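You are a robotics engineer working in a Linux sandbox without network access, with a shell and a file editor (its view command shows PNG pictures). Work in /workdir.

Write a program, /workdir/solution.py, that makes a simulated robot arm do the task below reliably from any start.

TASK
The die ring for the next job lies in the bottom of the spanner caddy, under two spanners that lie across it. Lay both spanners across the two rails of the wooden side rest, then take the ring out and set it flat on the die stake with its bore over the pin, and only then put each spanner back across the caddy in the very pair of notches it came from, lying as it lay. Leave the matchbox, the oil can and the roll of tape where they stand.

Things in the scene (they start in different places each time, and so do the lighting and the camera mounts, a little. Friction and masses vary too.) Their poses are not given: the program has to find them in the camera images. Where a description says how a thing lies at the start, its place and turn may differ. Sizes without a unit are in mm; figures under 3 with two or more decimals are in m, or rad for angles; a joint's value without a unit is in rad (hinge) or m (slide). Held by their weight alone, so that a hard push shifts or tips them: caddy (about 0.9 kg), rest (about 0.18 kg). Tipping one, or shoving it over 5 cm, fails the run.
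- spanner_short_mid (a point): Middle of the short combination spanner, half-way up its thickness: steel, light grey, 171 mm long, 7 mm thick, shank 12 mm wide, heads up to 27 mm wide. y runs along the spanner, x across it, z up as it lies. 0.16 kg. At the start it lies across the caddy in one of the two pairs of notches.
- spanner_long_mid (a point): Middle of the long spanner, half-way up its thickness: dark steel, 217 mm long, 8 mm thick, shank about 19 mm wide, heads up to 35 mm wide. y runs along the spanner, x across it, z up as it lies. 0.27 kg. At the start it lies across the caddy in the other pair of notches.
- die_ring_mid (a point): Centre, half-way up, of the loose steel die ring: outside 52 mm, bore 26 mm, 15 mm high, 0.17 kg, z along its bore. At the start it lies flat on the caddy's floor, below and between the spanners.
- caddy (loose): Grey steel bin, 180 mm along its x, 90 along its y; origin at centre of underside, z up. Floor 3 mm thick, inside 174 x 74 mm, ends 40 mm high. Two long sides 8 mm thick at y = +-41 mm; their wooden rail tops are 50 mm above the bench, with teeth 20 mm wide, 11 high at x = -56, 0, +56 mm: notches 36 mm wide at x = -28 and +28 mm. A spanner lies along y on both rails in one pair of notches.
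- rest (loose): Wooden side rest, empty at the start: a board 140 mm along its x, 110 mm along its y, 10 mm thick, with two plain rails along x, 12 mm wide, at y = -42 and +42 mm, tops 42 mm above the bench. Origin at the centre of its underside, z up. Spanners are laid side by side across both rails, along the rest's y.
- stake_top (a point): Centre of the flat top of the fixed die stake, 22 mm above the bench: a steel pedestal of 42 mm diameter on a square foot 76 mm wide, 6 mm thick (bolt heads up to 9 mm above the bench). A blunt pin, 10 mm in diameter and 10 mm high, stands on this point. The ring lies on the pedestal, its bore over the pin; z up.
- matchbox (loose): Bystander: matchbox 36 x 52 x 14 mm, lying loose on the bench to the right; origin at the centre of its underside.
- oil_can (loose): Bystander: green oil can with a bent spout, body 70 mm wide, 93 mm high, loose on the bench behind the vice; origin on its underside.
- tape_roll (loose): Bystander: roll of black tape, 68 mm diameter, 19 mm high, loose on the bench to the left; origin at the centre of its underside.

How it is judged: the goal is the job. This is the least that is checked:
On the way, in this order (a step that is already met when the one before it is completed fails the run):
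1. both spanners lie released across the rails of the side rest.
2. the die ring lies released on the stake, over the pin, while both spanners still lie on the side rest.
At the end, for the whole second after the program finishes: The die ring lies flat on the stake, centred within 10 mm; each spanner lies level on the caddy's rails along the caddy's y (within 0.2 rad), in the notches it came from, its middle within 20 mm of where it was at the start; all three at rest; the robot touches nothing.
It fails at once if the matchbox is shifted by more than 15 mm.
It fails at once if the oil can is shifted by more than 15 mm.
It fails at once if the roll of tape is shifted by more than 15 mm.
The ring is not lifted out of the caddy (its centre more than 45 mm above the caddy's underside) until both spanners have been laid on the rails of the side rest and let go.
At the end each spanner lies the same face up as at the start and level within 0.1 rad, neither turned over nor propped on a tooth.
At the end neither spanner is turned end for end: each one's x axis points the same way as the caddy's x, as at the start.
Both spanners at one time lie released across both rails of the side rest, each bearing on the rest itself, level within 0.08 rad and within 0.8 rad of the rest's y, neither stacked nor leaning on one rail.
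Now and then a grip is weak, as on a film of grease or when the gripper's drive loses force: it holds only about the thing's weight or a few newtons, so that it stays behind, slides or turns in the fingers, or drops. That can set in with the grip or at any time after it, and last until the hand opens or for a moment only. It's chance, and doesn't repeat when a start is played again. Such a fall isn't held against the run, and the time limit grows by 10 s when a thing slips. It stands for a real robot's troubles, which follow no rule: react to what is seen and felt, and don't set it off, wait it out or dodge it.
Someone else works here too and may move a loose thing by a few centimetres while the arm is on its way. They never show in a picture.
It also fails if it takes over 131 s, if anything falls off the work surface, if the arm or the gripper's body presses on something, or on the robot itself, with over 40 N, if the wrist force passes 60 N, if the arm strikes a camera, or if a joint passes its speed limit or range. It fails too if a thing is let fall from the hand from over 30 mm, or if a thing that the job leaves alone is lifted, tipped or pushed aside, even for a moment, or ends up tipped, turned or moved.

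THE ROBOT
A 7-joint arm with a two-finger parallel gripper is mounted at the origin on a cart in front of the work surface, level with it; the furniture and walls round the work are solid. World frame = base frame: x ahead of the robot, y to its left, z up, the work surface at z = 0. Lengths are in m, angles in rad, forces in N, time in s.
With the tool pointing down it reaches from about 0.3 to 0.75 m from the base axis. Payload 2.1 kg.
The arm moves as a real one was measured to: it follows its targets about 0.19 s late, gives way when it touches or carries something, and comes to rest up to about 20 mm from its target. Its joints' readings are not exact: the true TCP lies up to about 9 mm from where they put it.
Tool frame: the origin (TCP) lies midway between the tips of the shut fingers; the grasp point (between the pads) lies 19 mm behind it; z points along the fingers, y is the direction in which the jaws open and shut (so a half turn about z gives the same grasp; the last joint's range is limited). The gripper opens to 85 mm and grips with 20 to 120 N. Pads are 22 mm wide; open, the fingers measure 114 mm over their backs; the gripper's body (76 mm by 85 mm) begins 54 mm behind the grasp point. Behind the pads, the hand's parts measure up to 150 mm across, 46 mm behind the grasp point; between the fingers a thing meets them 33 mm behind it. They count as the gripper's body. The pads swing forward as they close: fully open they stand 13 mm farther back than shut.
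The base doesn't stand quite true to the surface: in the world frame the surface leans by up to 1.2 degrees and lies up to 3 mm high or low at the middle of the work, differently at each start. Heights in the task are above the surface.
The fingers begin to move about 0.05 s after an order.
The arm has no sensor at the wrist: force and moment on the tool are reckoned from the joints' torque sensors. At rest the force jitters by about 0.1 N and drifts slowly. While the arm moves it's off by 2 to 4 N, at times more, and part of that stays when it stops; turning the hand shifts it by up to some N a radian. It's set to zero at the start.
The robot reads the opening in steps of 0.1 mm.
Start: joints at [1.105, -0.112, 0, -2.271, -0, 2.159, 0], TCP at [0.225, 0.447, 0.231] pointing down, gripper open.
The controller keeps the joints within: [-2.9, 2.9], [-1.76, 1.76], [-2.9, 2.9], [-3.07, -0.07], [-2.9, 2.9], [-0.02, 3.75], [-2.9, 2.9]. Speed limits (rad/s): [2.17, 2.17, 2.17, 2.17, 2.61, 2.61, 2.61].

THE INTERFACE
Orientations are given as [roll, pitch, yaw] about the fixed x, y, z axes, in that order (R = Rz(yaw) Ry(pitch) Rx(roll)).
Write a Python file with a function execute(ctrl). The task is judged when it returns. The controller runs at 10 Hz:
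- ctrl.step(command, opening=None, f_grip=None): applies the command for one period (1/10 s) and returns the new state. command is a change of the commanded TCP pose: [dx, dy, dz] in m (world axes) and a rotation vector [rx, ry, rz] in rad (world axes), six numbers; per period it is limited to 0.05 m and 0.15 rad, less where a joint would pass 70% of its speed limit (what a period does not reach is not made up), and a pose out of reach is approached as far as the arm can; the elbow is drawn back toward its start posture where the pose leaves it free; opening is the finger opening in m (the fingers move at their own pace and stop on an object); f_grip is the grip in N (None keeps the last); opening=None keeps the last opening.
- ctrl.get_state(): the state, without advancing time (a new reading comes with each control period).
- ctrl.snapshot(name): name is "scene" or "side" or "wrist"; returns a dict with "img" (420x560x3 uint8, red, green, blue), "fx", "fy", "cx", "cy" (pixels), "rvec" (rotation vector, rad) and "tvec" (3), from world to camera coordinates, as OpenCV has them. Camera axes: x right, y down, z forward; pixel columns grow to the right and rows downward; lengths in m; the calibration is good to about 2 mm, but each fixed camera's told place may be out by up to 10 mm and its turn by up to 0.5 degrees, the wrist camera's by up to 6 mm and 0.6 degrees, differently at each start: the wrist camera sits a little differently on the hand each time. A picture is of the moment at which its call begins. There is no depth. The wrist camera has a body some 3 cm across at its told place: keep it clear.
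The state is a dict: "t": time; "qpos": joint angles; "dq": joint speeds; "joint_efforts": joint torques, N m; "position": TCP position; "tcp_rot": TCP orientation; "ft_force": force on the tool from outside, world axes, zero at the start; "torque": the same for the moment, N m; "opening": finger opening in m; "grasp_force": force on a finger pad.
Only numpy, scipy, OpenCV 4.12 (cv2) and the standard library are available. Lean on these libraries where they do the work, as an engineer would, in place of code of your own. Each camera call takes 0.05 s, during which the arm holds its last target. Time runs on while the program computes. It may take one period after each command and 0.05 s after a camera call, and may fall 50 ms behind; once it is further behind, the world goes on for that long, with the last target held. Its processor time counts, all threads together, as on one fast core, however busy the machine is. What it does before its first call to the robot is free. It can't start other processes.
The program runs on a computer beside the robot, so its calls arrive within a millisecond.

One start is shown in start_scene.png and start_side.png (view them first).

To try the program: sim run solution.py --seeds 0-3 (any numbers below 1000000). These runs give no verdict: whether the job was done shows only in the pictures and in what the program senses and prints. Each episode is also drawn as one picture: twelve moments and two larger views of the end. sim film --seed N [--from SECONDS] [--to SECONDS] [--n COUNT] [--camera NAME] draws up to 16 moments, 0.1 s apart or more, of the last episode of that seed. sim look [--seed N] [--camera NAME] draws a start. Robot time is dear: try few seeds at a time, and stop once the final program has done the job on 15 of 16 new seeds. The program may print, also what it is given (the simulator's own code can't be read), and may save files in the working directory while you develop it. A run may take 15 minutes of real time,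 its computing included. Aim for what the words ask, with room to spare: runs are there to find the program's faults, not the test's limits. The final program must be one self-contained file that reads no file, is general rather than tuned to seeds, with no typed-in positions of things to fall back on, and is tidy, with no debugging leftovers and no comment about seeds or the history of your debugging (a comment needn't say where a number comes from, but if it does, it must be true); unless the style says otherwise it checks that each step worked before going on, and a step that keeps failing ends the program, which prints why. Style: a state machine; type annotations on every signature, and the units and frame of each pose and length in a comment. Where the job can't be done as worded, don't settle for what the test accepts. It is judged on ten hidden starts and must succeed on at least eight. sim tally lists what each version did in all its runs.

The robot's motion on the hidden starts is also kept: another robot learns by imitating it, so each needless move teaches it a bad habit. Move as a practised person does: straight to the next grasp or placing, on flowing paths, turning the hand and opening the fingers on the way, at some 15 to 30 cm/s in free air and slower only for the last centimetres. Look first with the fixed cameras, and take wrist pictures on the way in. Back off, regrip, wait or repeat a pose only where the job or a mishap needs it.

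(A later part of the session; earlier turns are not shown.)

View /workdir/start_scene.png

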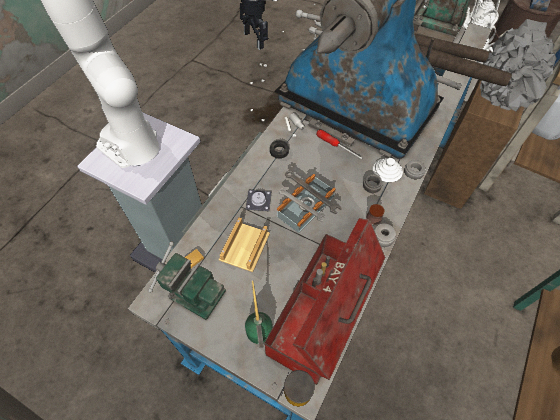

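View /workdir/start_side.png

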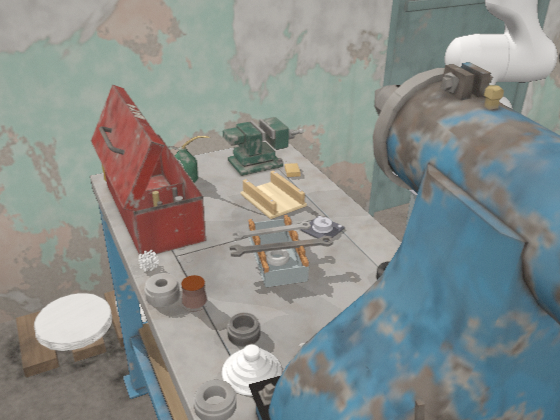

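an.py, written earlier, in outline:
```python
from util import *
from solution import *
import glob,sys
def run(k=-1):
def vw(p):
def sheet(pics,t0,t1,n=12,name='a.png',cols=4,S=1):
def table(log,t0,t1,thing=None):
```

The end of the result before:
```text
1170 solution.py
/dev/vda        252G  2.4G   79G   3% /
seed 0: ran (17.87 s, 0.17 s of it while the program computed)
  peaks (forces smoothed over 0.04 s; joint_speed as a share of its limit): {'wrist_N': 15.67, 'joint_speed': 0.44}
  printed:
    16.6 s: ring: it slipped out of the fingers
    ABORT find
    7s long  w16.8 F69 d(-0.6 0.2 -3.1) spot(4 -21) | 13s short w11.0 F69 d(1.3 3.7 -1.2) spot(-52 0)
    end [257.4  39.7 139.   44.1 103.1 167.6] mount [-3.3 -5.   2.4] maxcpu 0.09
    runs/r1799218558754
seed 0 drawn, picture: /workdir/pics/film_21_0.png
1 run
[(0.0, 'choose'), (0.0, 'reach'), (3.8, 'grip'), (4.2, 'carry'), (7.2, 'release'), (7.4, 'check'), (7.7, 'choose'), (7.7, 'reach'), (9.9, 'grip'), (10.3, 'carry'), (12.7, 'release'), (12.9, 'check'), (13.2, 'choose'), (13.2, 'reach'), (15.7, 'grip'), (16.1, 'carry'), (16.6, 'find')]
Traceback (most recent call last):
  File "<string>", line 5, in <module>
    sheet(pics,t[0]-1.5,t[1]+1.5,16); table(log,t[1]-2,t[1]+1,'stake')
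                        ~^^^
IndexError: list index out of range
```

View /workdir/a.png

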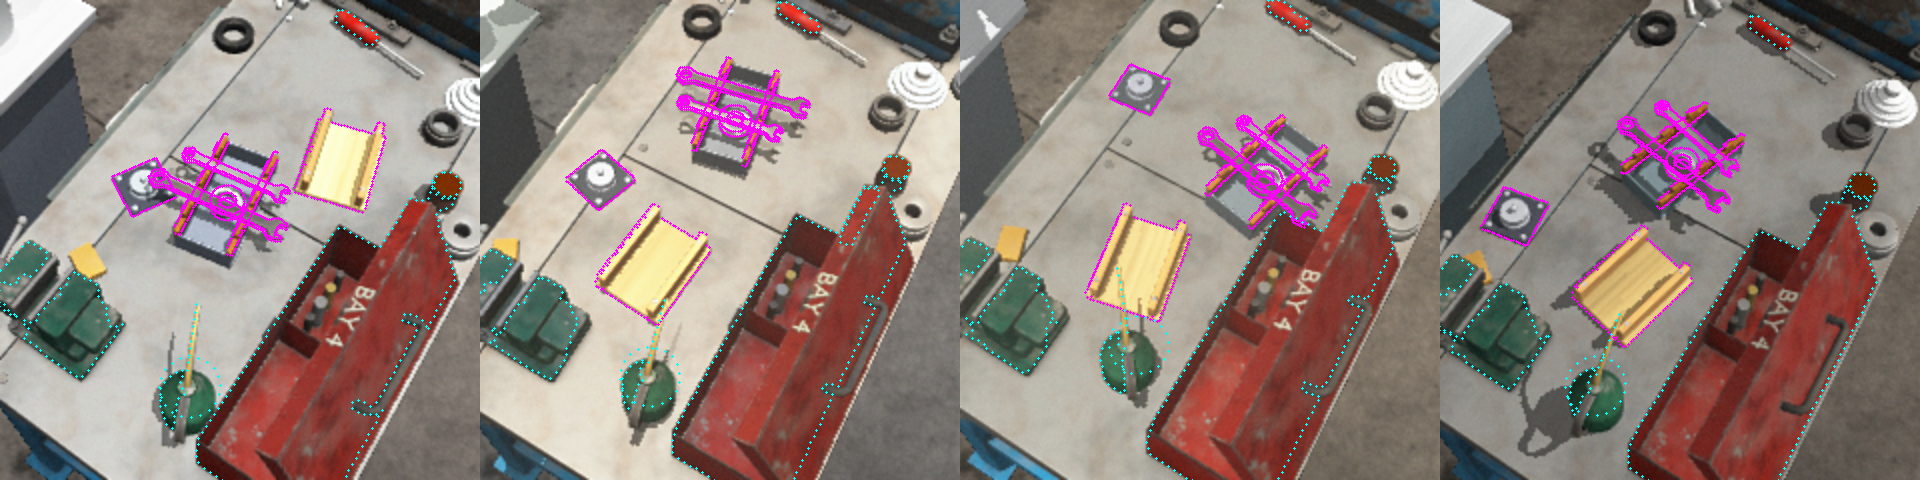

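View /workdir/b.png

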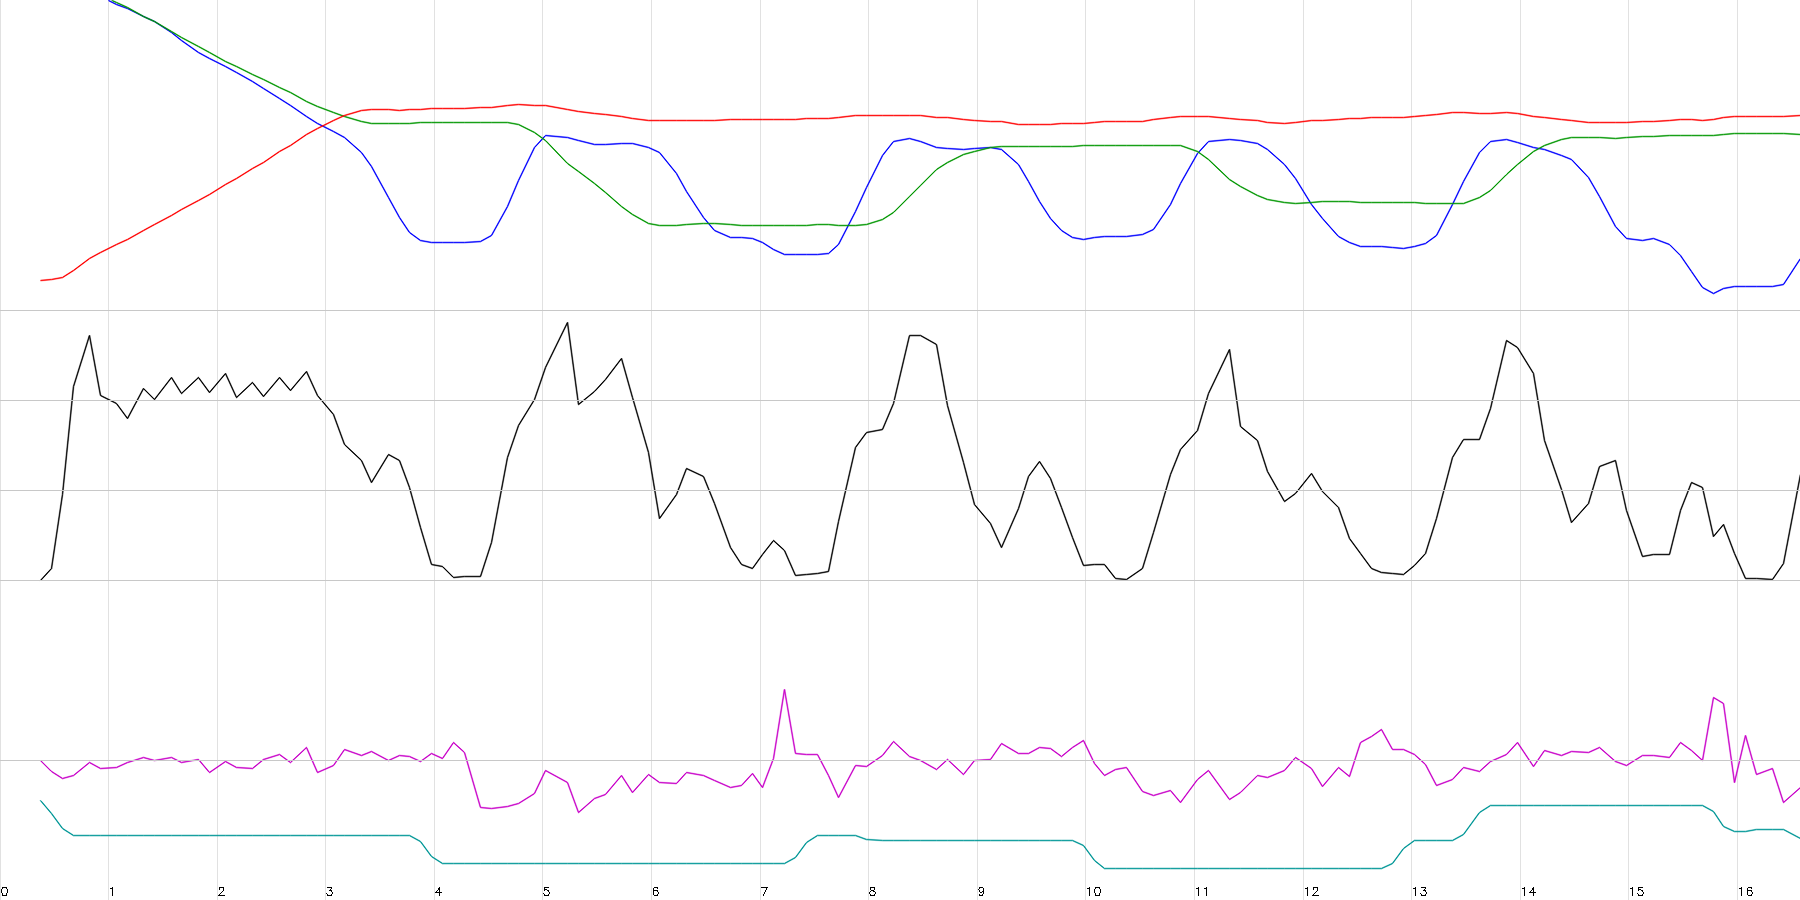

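```bash
cd /workdir; python3 -c "
from an import *
log,pics,ev=run()
sheet(pics,13.5,17,12); table(log,14.3,17,'ring'); table(log,5.9,7.5,'rest')"; sim film --seed 0 --from 15.4 --to 17.8 --n 8 --camera wrist
```

View /workdir/a.png

```text
14.38 reach [626.7  26.1  96.5] [  1.2   6.4 -13.2] [ 4.5 -5.8  0.4] 74.0 0 [627.7  34.2  13.5] 0.2
14.47 reach [623.5  30.8  93.5] [  4.5   3.2 -28.9] [ 5.2 -6.1  0.9] 74.0 0 [627.7  34.2  13.5] 0.2
14.62 reach [618.9  32.3  81.6] [  9.1   1.8 -33.3] [ 4.  -5.4  0.8] 74.0 0 [627.7  34.2  13.5] 0.4
14.72 reach [618.4  31.3  69. ] [  9.6   2.8 -23.4] [ 3.5 -5.7  1.3] 74.0 0 [627.7  34.2  13.5] 0.5
14.88 reach [619.   29.8  49.1] [ 9.1  6.7 -3.5] [ 5.1 -6.4 -0.2] 74.0 0 [627.9  36.8  13.8] 0.2
14.97 reach [618.8  30.3  41.3] [9.4 6.3 4.3] [ 3.6 -5.1 -0.6] 74.0 0 [627.9  36.8  13.8] 0.2
15.12 reach [620.4  33.4  39.6] [7.1 4.  1.3] [ 1.7 -5.7  0.4] 74.0 0 [627.2  37.4  14.1] 0.2
15.22 reach [622.4  35.   41. ] [  5.1   2.5 -13.5] [ 3.1 -6.3  0.5] 74.0 0 [627.2  37.4  14.1] 0.2
15.38 reach [624.6  35.4  37.3] [  2.9   2.1 -23.2] [ 3.3 -6.6  0.3] 74.0 0 [627.2  37.4  14.1] 0.4
15.47 reach [625.1  35.4  29.7] [  2.4   2.1 -22.5] [ 2.6 -5.6  1.8] 74.0 0 [627.2  37.4  14.1] 0.5
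15.57 reach [625.1  35.4  18.8] [  2.4   2.  -12.4] [ 5.2 -6.3  1. ] 74.0 0 [627.2  37.4  14.1] 0.6
15.68 reach [625.   35.4   8.5] [ 2.5  2.  -2.2] [ 4.7 -4.5 -0.1] 74.0 0 [627.2  37.4  14.1] 0.7
15.78 grip [626.9  36.8   4.3] [0.6 0.7 2.1] [-1.4 -3.7  6.3] 68.4 4 [627.2  37.4  14.1] 0.8
15.88 grip [631.3  39.5   7.7] [-3.8 -2.  -1.3] [ 1.4 -2.9  5.7] 53.8 3 [627.2  37.4  14.1] 0.9
15.97 grip [633.5  40.7   9.2] [-6.  -3.3 -2.9] [ 3.6 -3.7 -2.2] 48.6 72 [627.2  37.4  14.1] 1.0
16.07 grip [633.5  40.7   9.1] [-6.1 -3.2 -2.7] [ 2.5 -3.8  2.4] 48.6 74 [627.2  37.4  14.1] 1.1
16.18 carry [633.4  40.7   8.9] [-6.  -3.2  6.5] [ 3.5 -3.9 -1.4] 50.3 24 [627.2  37.4  14.1] 1.2
16.32 carry [633.5  40.6   8.8] [-6.  -3.2 24.7] [ 3.1 -4.4 -0.9] 50.7 13 [628.2  41.9  14. ] 1.3
16.43 carry [634.4  40.6  10.3] [-7.  -3.2 48.2] [ 3.3 -4.4 -4.3] 50.7 11 [628.2  41.9  14. ] 1.5
16.57 carry [637.1  39.8  27.6] [-9.7 -2.4 51. ] [ 4.2 -5.8 -2.7] 41.8 0 [629.3  41.8  15.4] 1.6
5.97 carry [ 624.5 -182.6  101.7] [  4.2  -5.9 -15.5] [ 3.5 -2.6 -1.4] 16.8 69 [ 637.7 -183.9    2. ] 0.1
6.08 carry [ 623.1 -188.4   98.4] [  4.9  -1.5 -30.4] [ 3.7 -1.3 -2.3] 16.8 69 [ 637.7 -183.9    2. ] 0.2
6.22 carry [ 623.  -188.5   84.2] [  3.6  -1.5 -20. ] [ 2.9 -4.8 -2.3] 16.8 69 [ 636.7 -183.8    1.5] 0.1
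6.33 carry [ 624.1 -186.1   72.1] [  2.3  -3.9 -22. ] [ 3.3 -1.9 -1.3] 16.8 69 [ 636.7 -183.8    1.5] 0.2
6.47 carry [ 624.5 -184.2   55. ] [ 2.1 -5.2 -9. ] [ 3.3 -1.8 -1.5] 16.8 69 [ 637.1 -183.2    1.4] 0.1
6.58 carry [ 624.9 -184.7   46.5] [ 1.8 -4.7 -0.5] [ 3.5 -1.5 -2. ] 16.8 69 [ 637.1 -183.2    1.4] 0.2
6.72 carry [ 625.6 -187.    41.8] [ 1.2 -1.7 -1.5] [ 3.8 -0.8 -2.7] 16.8 69 [ 637.3 -182.5    1.5] 0.1
6.83 carry [ 626.7 -188.4   42. ] [ 0.1 -0.3 -6.4] [ 2.5 -1.3 -2.6] 16.8 69 [ 637.3 -182.5    1.5] 0.2
6.92 carry [ 627.2 -188.9   41. ] [-0.4  0.3 -9.5] [ 2.5 -0.8 -1.3] 16.8 69 [ 637.3 -182.5    1.5] 0.3
7.03 carry [ 627.2 -188.7   38.2] [ -0.4   0.1 -10.5] [ 3.  -3.4 -2.8] 16.8 69 [ 637.3 -182.5    1.5] 0.5
7.12 carry [ 626.8 -188.2   33.8] [ 0.  -0.4 -9.8] [ 2.9 -1.7  0.2] 16.8 69 [ 637.3 -182.5    1.5] 0.5
7.22 carry [ 627.1 -188.    30.5] [-0.3 -0.6 -8.7] [ 1.8 -1.2  7. ] 16.8 69 [ 637.3 -182.5    1.5] 0.6
7.33 relea [ 627.5 -188.2   30.6] [-0.4  0.2 -0. ] [ 4.1 -2.9  0.6] 22.7 0 [ 637.3 -182.5    1.5] 0.8
7.42 relea [ 627.8 -187.9   30.2] [-0.7 -0.1  0.3] [ 3.7 -3.1  0.5] 37.5 0 [ 637.3 -182.5    1.5] 0.8
picture: /workdir/pics/part_0_0.png
```

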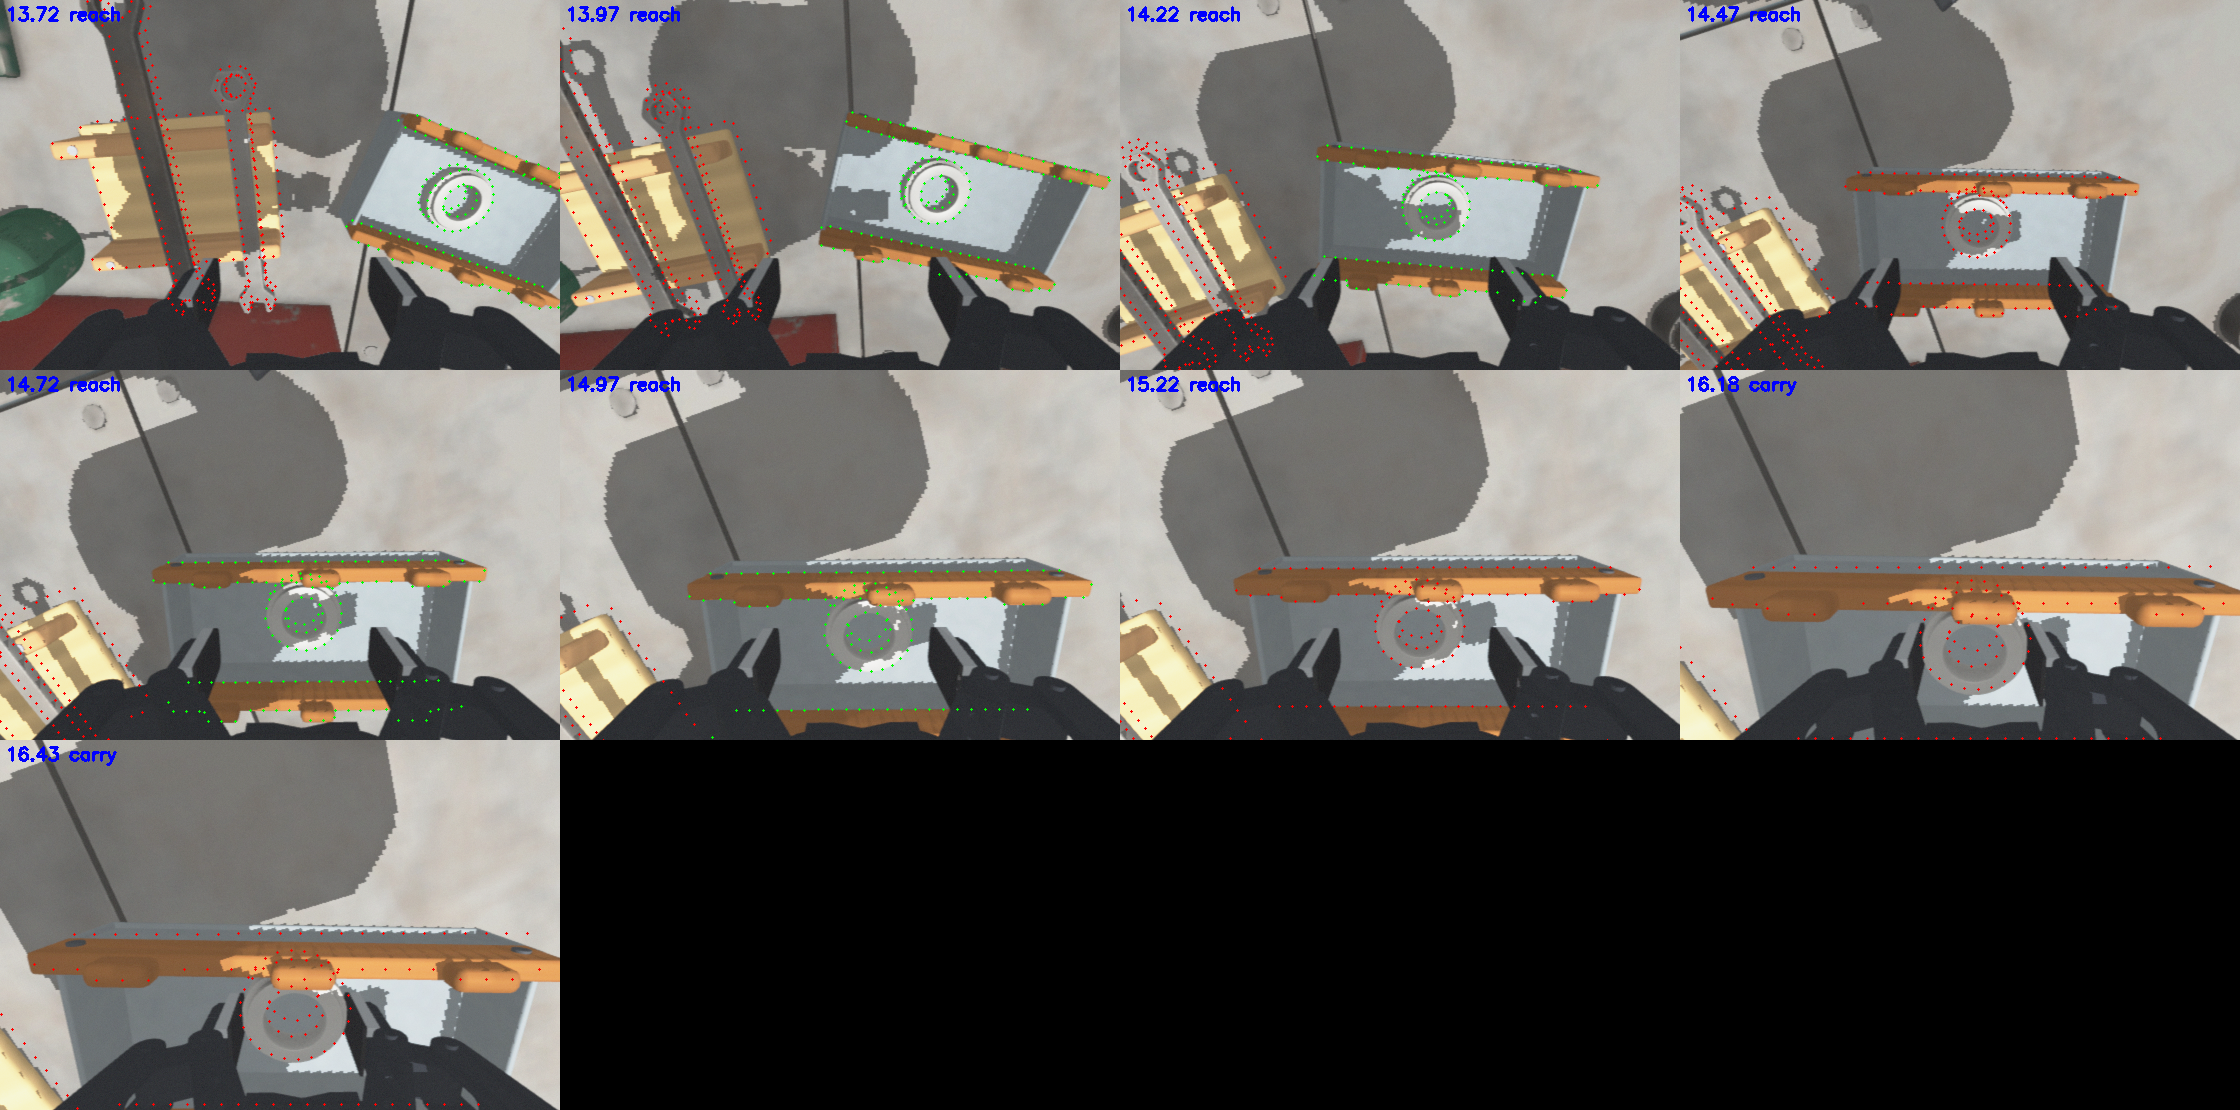

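```bash
cd /workdir; cat > t7.py <<'E'
from an import *
DH=[(0,.333,0),(0,0,-np.pi/2),(0,.316,np.pi/2),(.0825,0,np.pi/2),(-.0825,.384,-np.pi/2),(0,0,np.pi/2),(.088,0,np.pi/2)]
def fk(q):
    T=flat(0,0,0); Z=[];O=[]
    for (a,d,al),th in zip(DH,q):
        T=T@Pose(turn([al,0,0]),np.array([a,0,0]))@flat(0,0,d,th); Z.append(T.R[:,2]);O.append(T.p)
    return T,np.array(Z),np.array(O)
def jac(q,p):
    T,Z,O=fk(q); return np.vstack([np.cross(Z,p-O).T,Z.T])
def data(log):
    t=np.array([n['t'] for n in log]); cmd=np.cumsum([n['cmd'] for n in log],0)
    R=Rotation.from_euler('xyz',[np.pi,0,1.105]); P=cmd[:,:3]+[.225,.447,.231]; V=[]
    for n,p in zip(log,P):
        R=Rotation.from_rotvec(n['cmd'][3:])*R; V.append(to_vector(Pose(R.as_matrix(),p)))
    A=np.array([to_vector(Pose(Rotation.from_euler('xyz',n['tcp_rot']).as_matrix(),n['position'])) for n in log])
    return t,np.array(V),A
if __name__=='__main__':
  log,pics,ev=run()
  print(fk(log[50]['qpos'])[0].inv().apply(log[50]['position']),fk(log[100]['qpos'])[0].inv().apply(log[100]['position']))
  l2,_=pickle.load(open('data/p2.pkl','rb')); prev=np.array([.225,.447,.231,1.105]); L=[]
  for c,s in l2: d=c-prev; prev=c; L.append(dict(s,cmd=[*d[:3],0,0,d[3]]))
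  for lags in ((.11,.19,.27),(.13,.21,.29),(.09,.17,.25),(.08,.19,.3),(.15,.19,.23)):
    X=[];Y=[]
    for lg in (log,L):
      t,V,A=data(lg); s=np.zeros(7)
      for k,n in enumerate(lg):
        e=np.array([np.interp(t[k]-np.array(lags),t,V[:,a]).mean() for a in range(6)])
        dq=(lg[min(k+1,len(lg)-1)]['qpos']-lg[max(k-1,0)]['qpos'])
        mv=np.abs(dq)>.004; s[mv]=np.sign(dq[mv])
        if k<5 or mv.sum()<3 or n['position'][2]<.04: continue
        J=jac(n['qpos'],n['position']); r=A[k]-e; r[3:]=turn([0,0,e[5]])@r[3:]
        W=np.array([1,1,1,.2,.2,.2])
        X.append(np.hstack([J*s,J*dq/.22,J])*W[:,None]); Y.append(r*W)
    X=np.array(X);Y=np.array(Y)
    for cols in (slice(14,21),np.r_[0:7,14:21],slice(0,21)):
      w=np.linalg.lstsq(X[:,:,cols].reshape(-1,X[:,:,cols].shape[2]),Y.ravel(),rcond=1e-3)[0]; print(lags,(Y-X[:,:,cols]@w).std(0)*1e3, w[:14]*1e3 if lags[0]==.11 else '')
E
python3 t7.py
```

```text
[ 0.     -0.      0.2804] [ 0.     -0.      0.2804]
(0.11, 0.19, 0.27) [7.3573 3.9663 4.9046 2.2079 2.9101 3.8857] [  3.9412  15.4334  -5.6064   2.0116   7.655    8.6173 -14.841 ]
(0.11, 0.19, 0.27) [5.7604 3.2147 4.0074 1.9586 2.2022 1.7517] [  0.698   -7.1977  -1.1032  -6.8099  -8.5978 -17.8484 -20.2056   1.9121  16.7466  -2.5127   2.4129   3.9161  12.3975  -3.0742]
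(0.11, 0.19, 0.27) [2.82   2.7035 2.8057 1.9924 1.8574 1.43  ] [   0.386    -2.0873    0.2951   -1.9672   -5.9528   -8.9917  -16.0066    1.6873  -76.7312  -32.7341  -77.4429  -76.8246 -121.6107  -14.2887]
(0.13, 0.21, 0.29) [6.4813 4.3206 3.962  2.2706 2.8282 3.0805] 
(0.13, 0.21, 0.29) [4.8426 3.3473 3.4075 1.9747 2.0527 1.4907] 
(0.13, 0.21, 0.29) [2.8165 2.8256 2.7093 1.9766 1.8293 1.4426] 
(0.09, 0.17, 0.25) [8.3972 4.877  5.9432 2.2064 3.023  4.8602] 
(0.09, 0.17, 0.25) [6.7964 3.6824 4.6936 1.9609 2.3765 2.3559] 
(0.09, 0.17, 0.25) [2.8745 2.688  2.9314 2.0121 1.8942 1.4198] 
(0.08, 0.19, 0.3) [7.3037 4.3105 4.8261 2.2105 2.8999 3.8035] 
(0.08, 0.19, 0.3) [5.7002 3.5829 3.992  1.9541 2.1923 1.6579] 
(0.08, 0.19, 0.3) [2.8368 3.0296 2.9072 1.9844 1.8714 1.3276] 
(0.15, 0.19, 0.23) [7.4698 3.7766 5.0619 2.2072 2.9275 4.0494] 
(0.15, 0.19, 0.23) [5.8654 2.9946 4.0772 1.9661 2.2181 1.8823] 
(0.15, 0.19, 0.23) [2.8352 2.5479 2.7352 2.0063 1.8472 1.5133]
```

```bash
cd /workdir; cat > t8.py <<'E'
from t7 import *
from scipy.optimize import least_squares
def tcp(q): return fk(q)[0]@flat(0,0,.2804)
log,pics,ev=run()
n=log[50]; OFF=tcp(n['qpos']).R.T@Rotation.from_euler('xyz',n['tcp_rot']).as_matrix()
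def tool(q): T=tcp(q); return Pose(T.R@OFF,T.p)
def ik(q,T):
    q=q.copy()
    for _ in range(4):
        c=tool(q); q+=np.linalg.pinv(jac(q,c.p))@np.r_[T.p-c.p,rotvec_of(T.R@c.R.T)]
    return q
def sim1(t,qt,q0,par,v0=0):
    d,tau,f,g,m=par; tt=np.arange(t[0]-.1,t[-1],.01); 
    u=np.interp(tt-d,np.stack([t-.1,t-.0],1).ravel()-np.tile([0,1e-6],len(t)),np.stack([np.r_[qt[:1],qt[:-1]],qt],1).ravel())+g
    q=q0;v=0; out=np.empty(len(tt)); a=min(1,.01/m)
    for k,x in enumerate(u):
        e=x-q; e=e-f if e>f else e+f if e<-f else 0.
        v+=a*(e/tau-v); q+=v*.01; out[k]=q
    return np.interp(t,tt,out)
if __name__=='__main__':
  l2,_=pickle.load(open('data/p2.pkl','rb')); prev=np.array([.225,.447,.231,1.105]); L=[]
  for c,s in l2: d=c-prev; prev=c; L.append(dict(s,cmd=[*d[:3],0,0,d[3]]))
  D=[]
  for lg in (log[:-14],L):
    t,V,A=data(lg); Q=np.array([n['qpos'] for n in lg]); QT=[]
    for q,v in zip(Q,V):
        x=q.copy(); QT.append(ik(x,to_pose(v)))
    D.append((t,np.array(QT),Q))
  P=[]
  for j in range(7):
    r=least_squares(lambda p:np.concatenate([sim1(t,QT[:,j],Q[0,j],p)-Q[:,j] for t,QT,Q in D]),[.02,.15,.005,0,.03],bounds=([-.1,.03,0,-.05,.01],[.2,.5,.05,.05,.2]),x_scale=[.02,.02,.002,.002,.02],diff_step=1e-2)
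    print(j+1,r.x,'rms',r.fun.std()*1e3); P.append(r.x)
  np.save('plant.npy',P); print(rotvec_of(OFF))
E
python3 t8.py
```

```text
1 [ 0.0363  0.1593  0.0023 -0.0054  0.0667] rms 8.870722493222654
2 [0.1583 0.1019 0.0141 0.0162 0.0133] rms 8.26403393853932
3 [-0.1     0.3093  0.      0.0032  0.0337] rms 8.35025552003225
4 [ 0.1372  0.1324  0.019  -0.0055  0.0101] rms 7.098946454944128
5 [-0.0894  0.3591  0.0125 -0.0023  0.01  ] rms 5.832075412978976
6 [0.0819 0.098  0.0253 0.013  0.08  ] rms 7.9193643605858455
7 [0.0667 0.1338 0.0268 0.0032 0.0402] rms 6.488367105800754
[0. 0. 0.]
```

```bash
cd /workdir; cat > t9.py <<'E'
from t8 import *
l2,_=pickle.load(open('data/p2.pkl','rb')); prev=np.array([.225,.447,.231,1.105]); L=[]
for c,s in l2: d=c-prev; prev=c; L.append(dict(s,cmd=[*d[:3],0,0,d[3]]))
im=np.full((1200,1800,3),255,np.uint8); x0=0
for lg in (log,L):
    t,V,A=data(lg); Q=np.array([n['qpos'] for n in lg]); QT=np.array([ik(q,to_pose(v)) for q,v in zip(Q,V)]); dq=np.gradient(Q,t,axis=0)
    for r,j in enumerate((0,1,3,5)):
        y=150+300*r; cv2.line(im,(0,y),(1800,y),(200,200,200))
        for v,c in ((QT[:,j]-Q[:,j],(255,0,0)),(dq[:,j]*.2,(0,0,255))):
            cv2.polylines(im,[np.int32(np.c_[x0+t*39,y-v*1200])],False,c,1,cv2.LINE_AA)
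    x0+=t[-1]*39
save('a.png',im)
E
python3 t9.py
```

View /workdir/a.png

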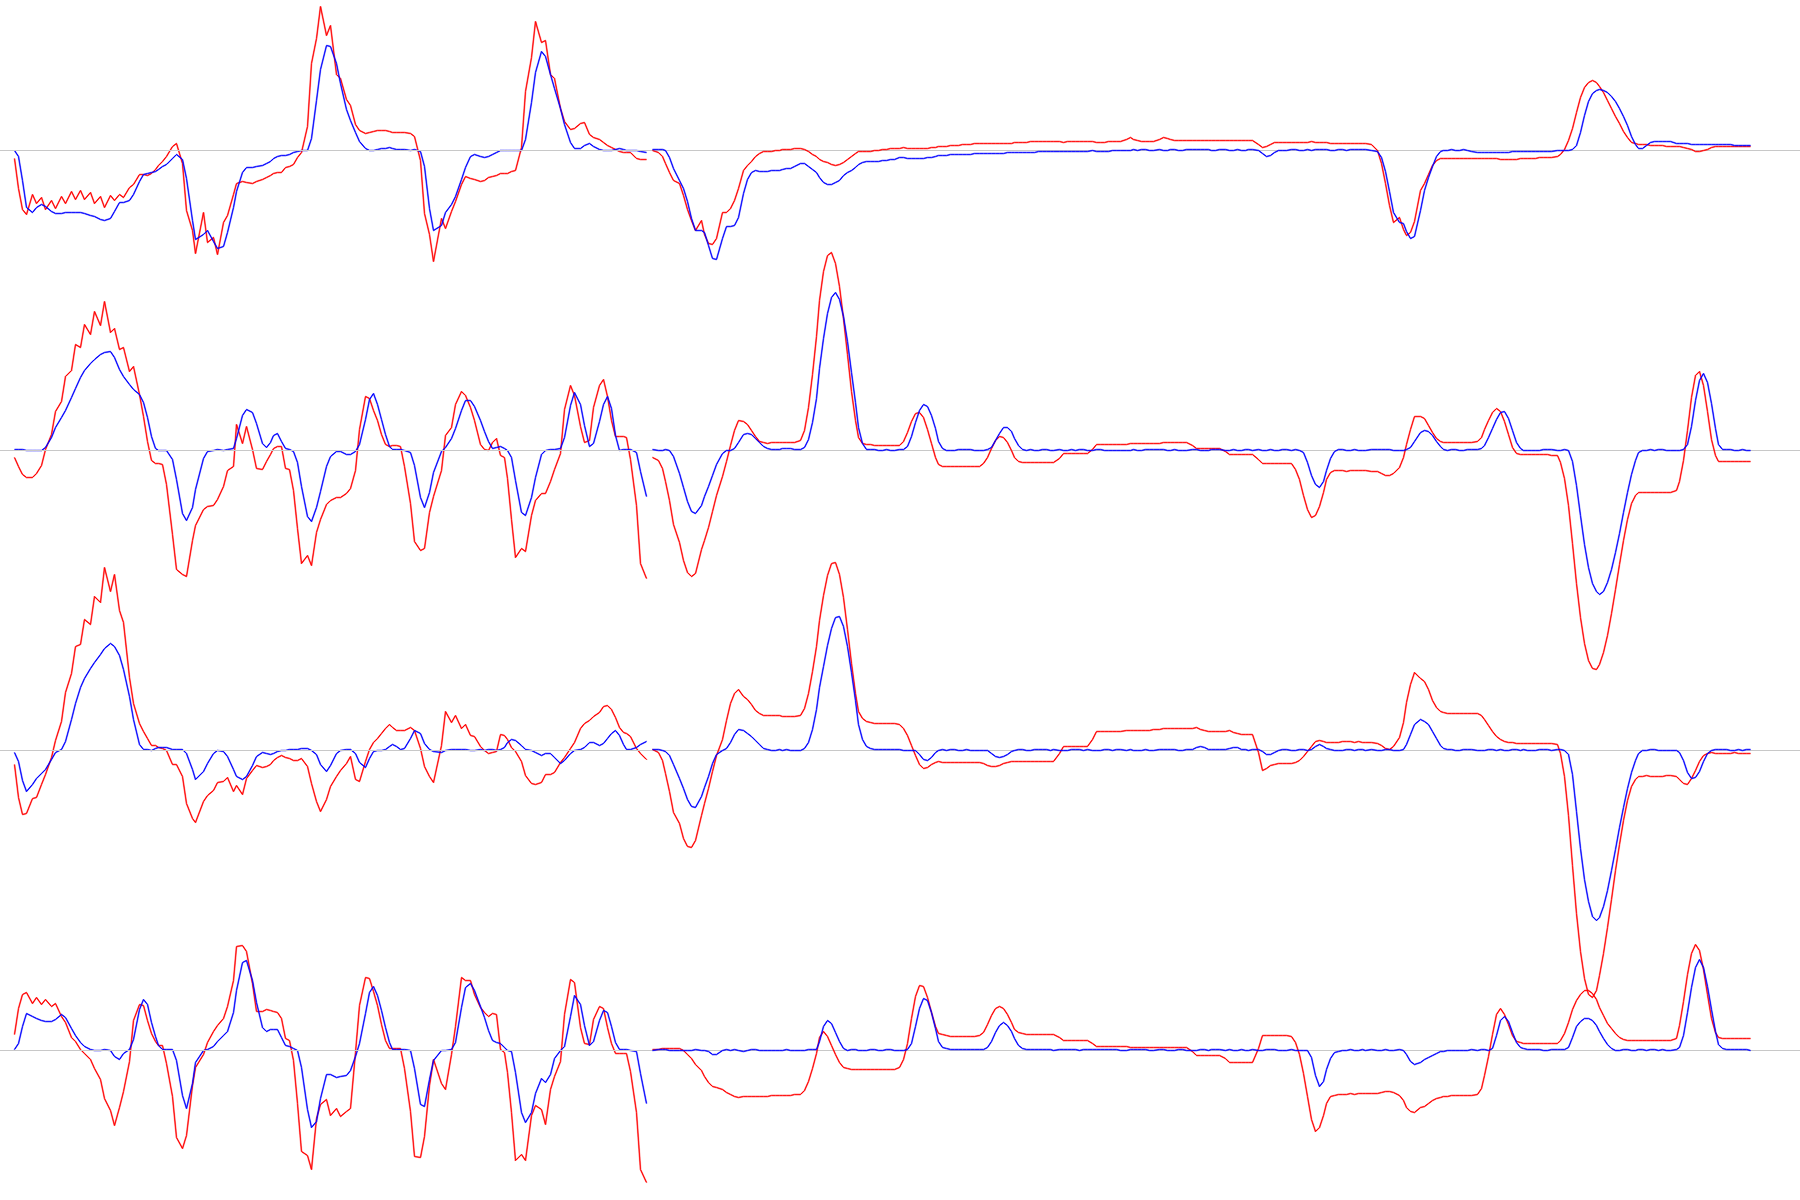

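```bash
cd /workdir; cat > t9.py <<'E'
from t8 import *
l2,_=pickle.load(open('data/p2.pkl','rb')); prev=np.array([.225,.447,.231,1.105]); L=[]
for c,s in l2: d=c-prev; prev=c; L.append(dict(s,cmd=[*d[:3],0,0,d[3]]))
KQ=np.diag([40.,30,50,25,35,25,10]); DQ=np.diag([4.,6,5,5,3,2,1])
def prep(lg):
    t,V,A=data(lg); Q=np.array([n['qpos'] for n in lg]); QT=np.array([ik(q,to_pose(v)) for q,v in zip(Q,V)])
    return t,V,A,Q,QT,np.array([jac(q,(fk(q)[0]@flat(0,0,.107)).p) for q in Q]),np.array([jac(q,n['position']) for q,n in zip(Q,lg)])
def advance(q,v,qt,Jf,p,h=.02):
    kx,kr,dx,dr,ds=p[:5]; f=p[5:12]
    K=KQ+Jf.T*np.repeat([kx,kr],3)@Jf; D=DQ*ds+Jf.T*np.repeat([dx,dr],3)@Jf
    M=p[13]*Jf[:3].T@Jf[:3]+.05*np.eye(7)
    b=K@(qt-q)+M@v/h+p[12]*Jf[2]; A=D+M/h+K*h
    for _ in range(4): v=np.linalg.solve(A+np.diag(f/(np.abs(v)+2e-3)),b)
    return q+v*h,v
def simulate(D,p):
    t,V,A,Q,QT,JF,JT=D; q=Q[0].copy(); v=np.zeros(7); out=[np.zeros(6)]
    for k in range(1,len(t)):
        n=max(1,round((t[k]-t[k-1])/.025)); h=(t[k]-t[k-1])/n
        for i in range(n):
            u=np.clip((t[k-1]+(i+1)*h-(t[k]-.1)-p[14])/p[15],0,1)
            u0=np.clip((t[k-1]+(i+1)*h-(t[k-1]-.1)-p[14])/p[15],0,1)
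            q,v=advance(q,v,QT[max(k-2,0)]+u0*(QT[k-1]-QT[max(k-2,0)])+u*(QT[k]-QT[k-1]),JF[k],p,h)
        e=JT[k]@(q-Q[k]); out.append(e*[1,1,1,.2,.2,.2]); N=np.eye(7)-np.linalg.pinv(JT[k])@JT[k]; q=q-N@(q-Q[k])
    return np.array(out)
if __name__=='__main__':
  Ds=[prep(log[:-14]),prep(L)]
  p0=np.array([750,15,37,2,1,.5,1,.5,1,.4,.4,.3,-4,3,.02,.1])
  r=least_squares(lambda x:np.concatenate([simulate(D,x*p0).ravel() for D in Ds]),np.ones(16),bounds=(0.01,10),diff_step=1e-2,max_nfev=15,loss='soft_l1',f_scale=.002)
  print(r.x*p0,[simulate(D,r.x*p0).std(0)*1e3 for D in Ds]); np.save('plant.npy',r.x*p0)
E
OMP_NUM_THREADS=1 python3 t9.py
```

```text
[1069.7617   71.7629   97.1253    7.5793    1.066     0.521     2.3876    1.3347    1.7971    0.907     1.5428    2.0173   -8.5356   14.3102    0.0943    0.0804] [array([1.2149, 1.5948, 2.9315, 1.038 , 0.5909, 0.9909]), array([1.8577, 1.5158, 1.3088, 1.4256, 0.8958, 1.1607])]
```

```bash
cd /workdir; cat > plant.py <<'E'
from t9 import *
PAR=np.load('plant.npy')
class Fake:
    def __init__(s,p0,fs=1.):
        s.q=ik(np.array([0,.3,0,-2.2,0,2.5,0.]),to_pose(p0)); s.v=np.zeros(7); s.t=0; s.T=tool(s.q); s.h=[(-9,s.q.copy()),(-8,s.q.copy())]; s.p=PAR.copy(); s.p[5:12]*=fs; s.wait(.6)
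    def wait(s,T):
        Jf=jac(s.q,(fk(s.q)[0]@flat(0,0,.107)).p)
        for i in range(round(T/.025)):
            s.t+=.025; qt=s.h[0][1].copy()
            for (ta,a),(tb,b) in zip(s.h,s.h[1:]): qt+=np.clip((s.t-tb-s.p[14])/s.p[15],0,1)*(b-a)
            s.q,s.v=advance(s.q,s.v,qt,Jf,s.p,.025)
    def get_state(s):
        T=tool(s.q); return dict(t=s.t,position=T.p,tcp_rot=Rotation.from_matrix(T.R).as_euler('xyz'),ft_force=np.zeros(3),opening=.04,grasp_force=0,qpos=s.q.copy(),dq=s.v.copy())
    def step(s,c,o=None,f=None):
        s.T=Pose(turn(c[3:])@s.T.R,s.T.p+c[:3]); s.h=s.h[-4:]+[(s.t,ik(s.h[-1][1],s.T))]; s.wait(.1); return s.get_state()
def trial(A,n=14,fs=1.,show=False):
    rng=np.random.default_rng(1); c=Fake(np.array([.55,0,.04,0,0,0]),fs); arm=A(c); res=[]; log=[]
    for i in range(n):
        goal=np.array([rng.uniform(.42,.68),rng.uniform(.03,.22)*(-1)**i,.035,0,0,rng.uniform(-.3,.3)]); t0=c.t; k=0; mid=None; tol=np.array([.004,.003]); slow=0
        while c.t-t0<7:
            arm.step(arm.arc(goal,.075,tol,True)); k+=1
            log.append(dict(c.get_state()))
            if k%2: c.wait(.05)
            e=arm.actual-goal
            if mid is None and e[2]<.02 and np.hypot(*e[:2])<.05: mid=e
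            if mid is not None and e[2]<.0025: break
        for _ in range(4): arm.step((goal-arm.reference)*4,touching=True); log.append(dict(c.get_state()))
        res.append([c.t-t0,*np.abs(mid[:2])*1e3,*np.abs(e[:2])*1e3,*np.abs(arm.actual-goal)[[0,1,2,4,5]]*1e3])
    if show: plot(log)
    np.set_printoptions(precision=1); print('mean',np.mean(res,0),'max',np.max(res,0))
E
cat > t10.py <<'E'
from plant import *
class B(Arm):
    FF=1.;G=(.2,.45);LAG=np.array([.24,.19,.24,.2,.22,.19]);DZ=.02
    def __init__(s,c): super().__init__(c); s.sign=np.zeros(7); s.sent=s.reference.copy(); s.plain=s.reference.copy()
    def read(s,st): super().read(st); s.q=st['qpos']
    def step(self,velocity,opening=None,grip=None,touching=False):
        change = velocity - self.velocity; limit = self.PUSH * self.period
        change[2] = np.clip(change[2], -limit, limit)
        change[self.LEVER > 0] *= min(1.0, limit / (np.linalg.norm(change * self.LEVER) + 1e-9))
        self.velocity += change; self.reference += self.velocity * self.period
        plain=self.reference-self.bias
        J=jac(self.q,self.tool.p); Jf=jac(self.q,(fk(self.q)[0]@flat(0,0,.107)).p); J[3:]=turn([0,0,-self.actual[5]])@J[3:]
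        dq=np.linalg.pinv(J)@(self.velocity*self.period)
        self.sign=np.clip(self.sign+dq/self.DZ*4,-1,1)
        K=KQ+Jf.T*np.repeat(PAR[:2],3)@Jf
        ff=self.FF*J@np.linalg.solve(K,PAR[5:12]*self.sign*[1,1,0,1,.5,1,1])
        target, last, before = plain+ff, self.sent, self.now; self.sent=target
        self.read(self.ctrl.step([*(target - last)[:3], *rotvec_of(to_pose(target).R @ to_pose(last).R.T)]))
        self.period = float(np.clip(0.5 * (self.period + self.now - before), 0.1, 0.14))
        self.targets.append((self.now, plain)); times, targets = zip(*self.targets)
        expected = [np.interp(self.now - l-np.array([-.07,0,.07]), times, axis).mean() for l,axis in zip(self.LAG,np.transpose(targets))]
        self.stray = self.actual - expected - self.bias
        if not touching: self.bias += self.G[int(np.linalg.norm(self.velocity[:3]) < 0.15)] * self.stray
if __name__=='__main__':
  trial(Arm)
  for kw in (dict(FF=0),dict(FF=0,G=(.5,.5)),dict(FF=0,G=(.7,.7)),dict(FF=1),dict(FF=1,G=(.4,.4)),dict(FF=.7,G=(.4,.4)),dict(FF=1,G=(.3,.3),LAG=np.array([.21,.19,.21,.2,.2,.19])),dict(FF=0,G=(.5,.5),LAG=np.array([.27,.21,.27,.2,.22,.19]))):
    print(kw); trial(type('C',(B,),kw))
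E
OMP_NUM_THREADS=1 python3 t10.py
```

```text
mean [2.9 4.7 2.7 1.6 2.3 2.8 0.6 1.8 4.1 2.6] max [ 3.7  9.5  4.9  5.5  3.9  3.9  1.6  2.9 10.8  5. ]
{'FF': 0}
mean [3.  4.8 2.5 1.4 1.7 1.8 0.3 1.3 3.5 2.4] max [3.7 7.3 4.3 3.9 3.  3.  0.9 3.3 8.2 4.8]
{'FF': 0, 'G': (0.5, 0.5)}
mean [3.  4.3 3.  1.6 1.6 2.1 0.4 1.2 3.3 2.9] max [3.6 6.1 4.4 5.2 4.3 3.7 1.2 2.7 8.4 6.6]
{'FF': 0, 'G': (0.7, 0.7)}
mean [2.8 3.6 3.4 1.9 2.3 2.3 0.5 1.8 3.9 2.1] max [3.2 5.4 4.8 4.5 3.5 4.1 1.5 2.3 9.8 6.4]
{'FF': 1}
mean [2.7 1.2 1.5 1.4 2.3 0.7 0.8 0.5 5.4 5. ] max [3.1 3.7 4.  4.1 4.6 1.8 1.9 0.9 7.9 9.4]
{'FF': 1, 'G': (0.4, 0.4)}
mean [2.7 1.4 1.4 1.7 2.2 0.7 1.  0.6 5.3 4.8] max [3.1 3.8 4.  4.3 4.6 2.  2.  1.  7.3 9.3]
{'FF': 0.7, 'G': (0.4, 0.4)}
mean [2.8 2.1 1.7 2.1 2.4 0.9 0.8 1.  4.7 4. ] max [3.2 4.7 4.3 4.4 4.8 3.  1.8 2.1 8.7 8.1]
{'FF': 1, 'G': (0.3, 0.3), 'LAG': array([0.2, 0.2, 0.2, 0.2, 0.2, 0.2])}
mean [2.7 1.4 1.2 1.7 1.7 1.2 1.1 2.9 5.4 6. ] max [3.1 4.4 3.2 4.1 3.9 2.6 2.  4.  9.7 9.6]
{'FF': 0, 'G': (0.5, 0.5), 'LAG': array([0.3, 0.2, 0.3, 0.2, 0.2, 0.2])}
mean [3.4 4.4 4.7 1.6 0.4 1.3 0.4 0.3 2.6 2.5] max [3.8 7.4 6.  3.2 1.1 2.6 0.9 1.2 5.9 7.1]
```

```bash
cd /workdir; cat > t11.py <<'E'
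from t10 import *
for l in ([.23,.21,.24],[.225,.225,.225],[.23,.215,.23],[.24,.24,.24]):
  for g in (.25,.45):
    print(l,g,end=' '); trial(type('C',(B,),dict(G=(g,g),LAG=np.array(l+[.2,.22,.19]))))
for fs in (.7,1.3,1): trial(type('C',(B,),dict(G=(.3,.4),LAG=np.array([.23,.215,.235,.2,.22,.19]))),fs=fs,n=7,show=True)
E
OMP_NUM_THREADS=1 python3 t11.py
```

View /workdir/b.png

```text
[0.23, 0.21, 0.24] 0.25 mean [2.7 1.2 3.2 1.7 3.6 0.7 2.2 1.1 5.4 4.7] max [3.1 3.5 5.1 3.6 5.6 2.7 3.3 2.  8.9 8.8]
[0.23, 0.21, 0.24] 0.45 mean [2.7 1.3 3.6 1.8 3.7 0.5 1.2 0.6 5.9 2.8] max [3.1 3.7 6.1 3.5 5.9 1.6 2.1 1.7 9.7 6.3]
[0.225, 0.225, 0.225] 0.25 mean [2.8 1.4 5.2 1.8 4.9 0.8 2.8 1.  4.8 3.4] max [3.7 3.6 7.2 3.2 7.1 2.6 4.3 2.7 9.1 7.8]
[0.225, 0.225, 0.225] 0.45 mean [2.8 1.4 5.5 1.7 3.9 0.6 1.1 1.  5.4 2.1] max [3.3 3.9 7.5 3.3 6.5 1.7 2.3 2.  9.2 4.8]
[0.23, 0.215, 0.23] 0.25 mean [2.7 1.3 3.8 1.8 4.1 0.6 2.5 1.4 5.2 4.3] max [3.1 3.5 5.7 3.7 6.1 2.6 3.6 2.6 8.9 8.4]
[0.23, 0.215, 0.23] 0.45 mean [2.7 1.4 4.2 1.8 4.1 0.5 1.4 0.8 5.6 2.6] max [3.1 3.8 6.5 3.5 6.2 1.5 2.7 1.9 7.9 6.7]
[0.24, 0.24, 0.24] 0.25 mean [3.4 1.5 7.5 1.4 2.1 0.7 0.9 0.6 3.2 2. ] max [3.9 4.1 9.7 2.3 3.3 1.1 2.6 1.7 5.5 5.8]
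[0.24, 0.24, 0.24] 0.45 mean [3.2 1.8 7.4 1.3 1.3 0.8 0.4 0.3 3.4 1.9] max [3.7 4.8 9.1 3.7 4.2 1.4 2.1 1.4 5.4 3.9]
mean [2.7 0.9 4.3 0.7 4.4 0.8 1.5 0.7 5.8 2. ] max [ 3.1  1.7  5.2  1.8  5.6  1.4  2.2  1.1 10.7  4.4]
mean [2.9 2.2 4.5 1.8 3.2 0.9 1.3 0.8 4.5 2.6] max [3.4 4.2 6.3 2.9 5.8 1.6 2.6 1.5 6.8 6.1]
mean [2.7 0.8 4.4 1.3 4.2 0.3 1.7 0.7 5.6 2.4] max [3.1 1.2 6.  2.1 5.6 1.3 2.5 1.6 6.6 5.6]
```

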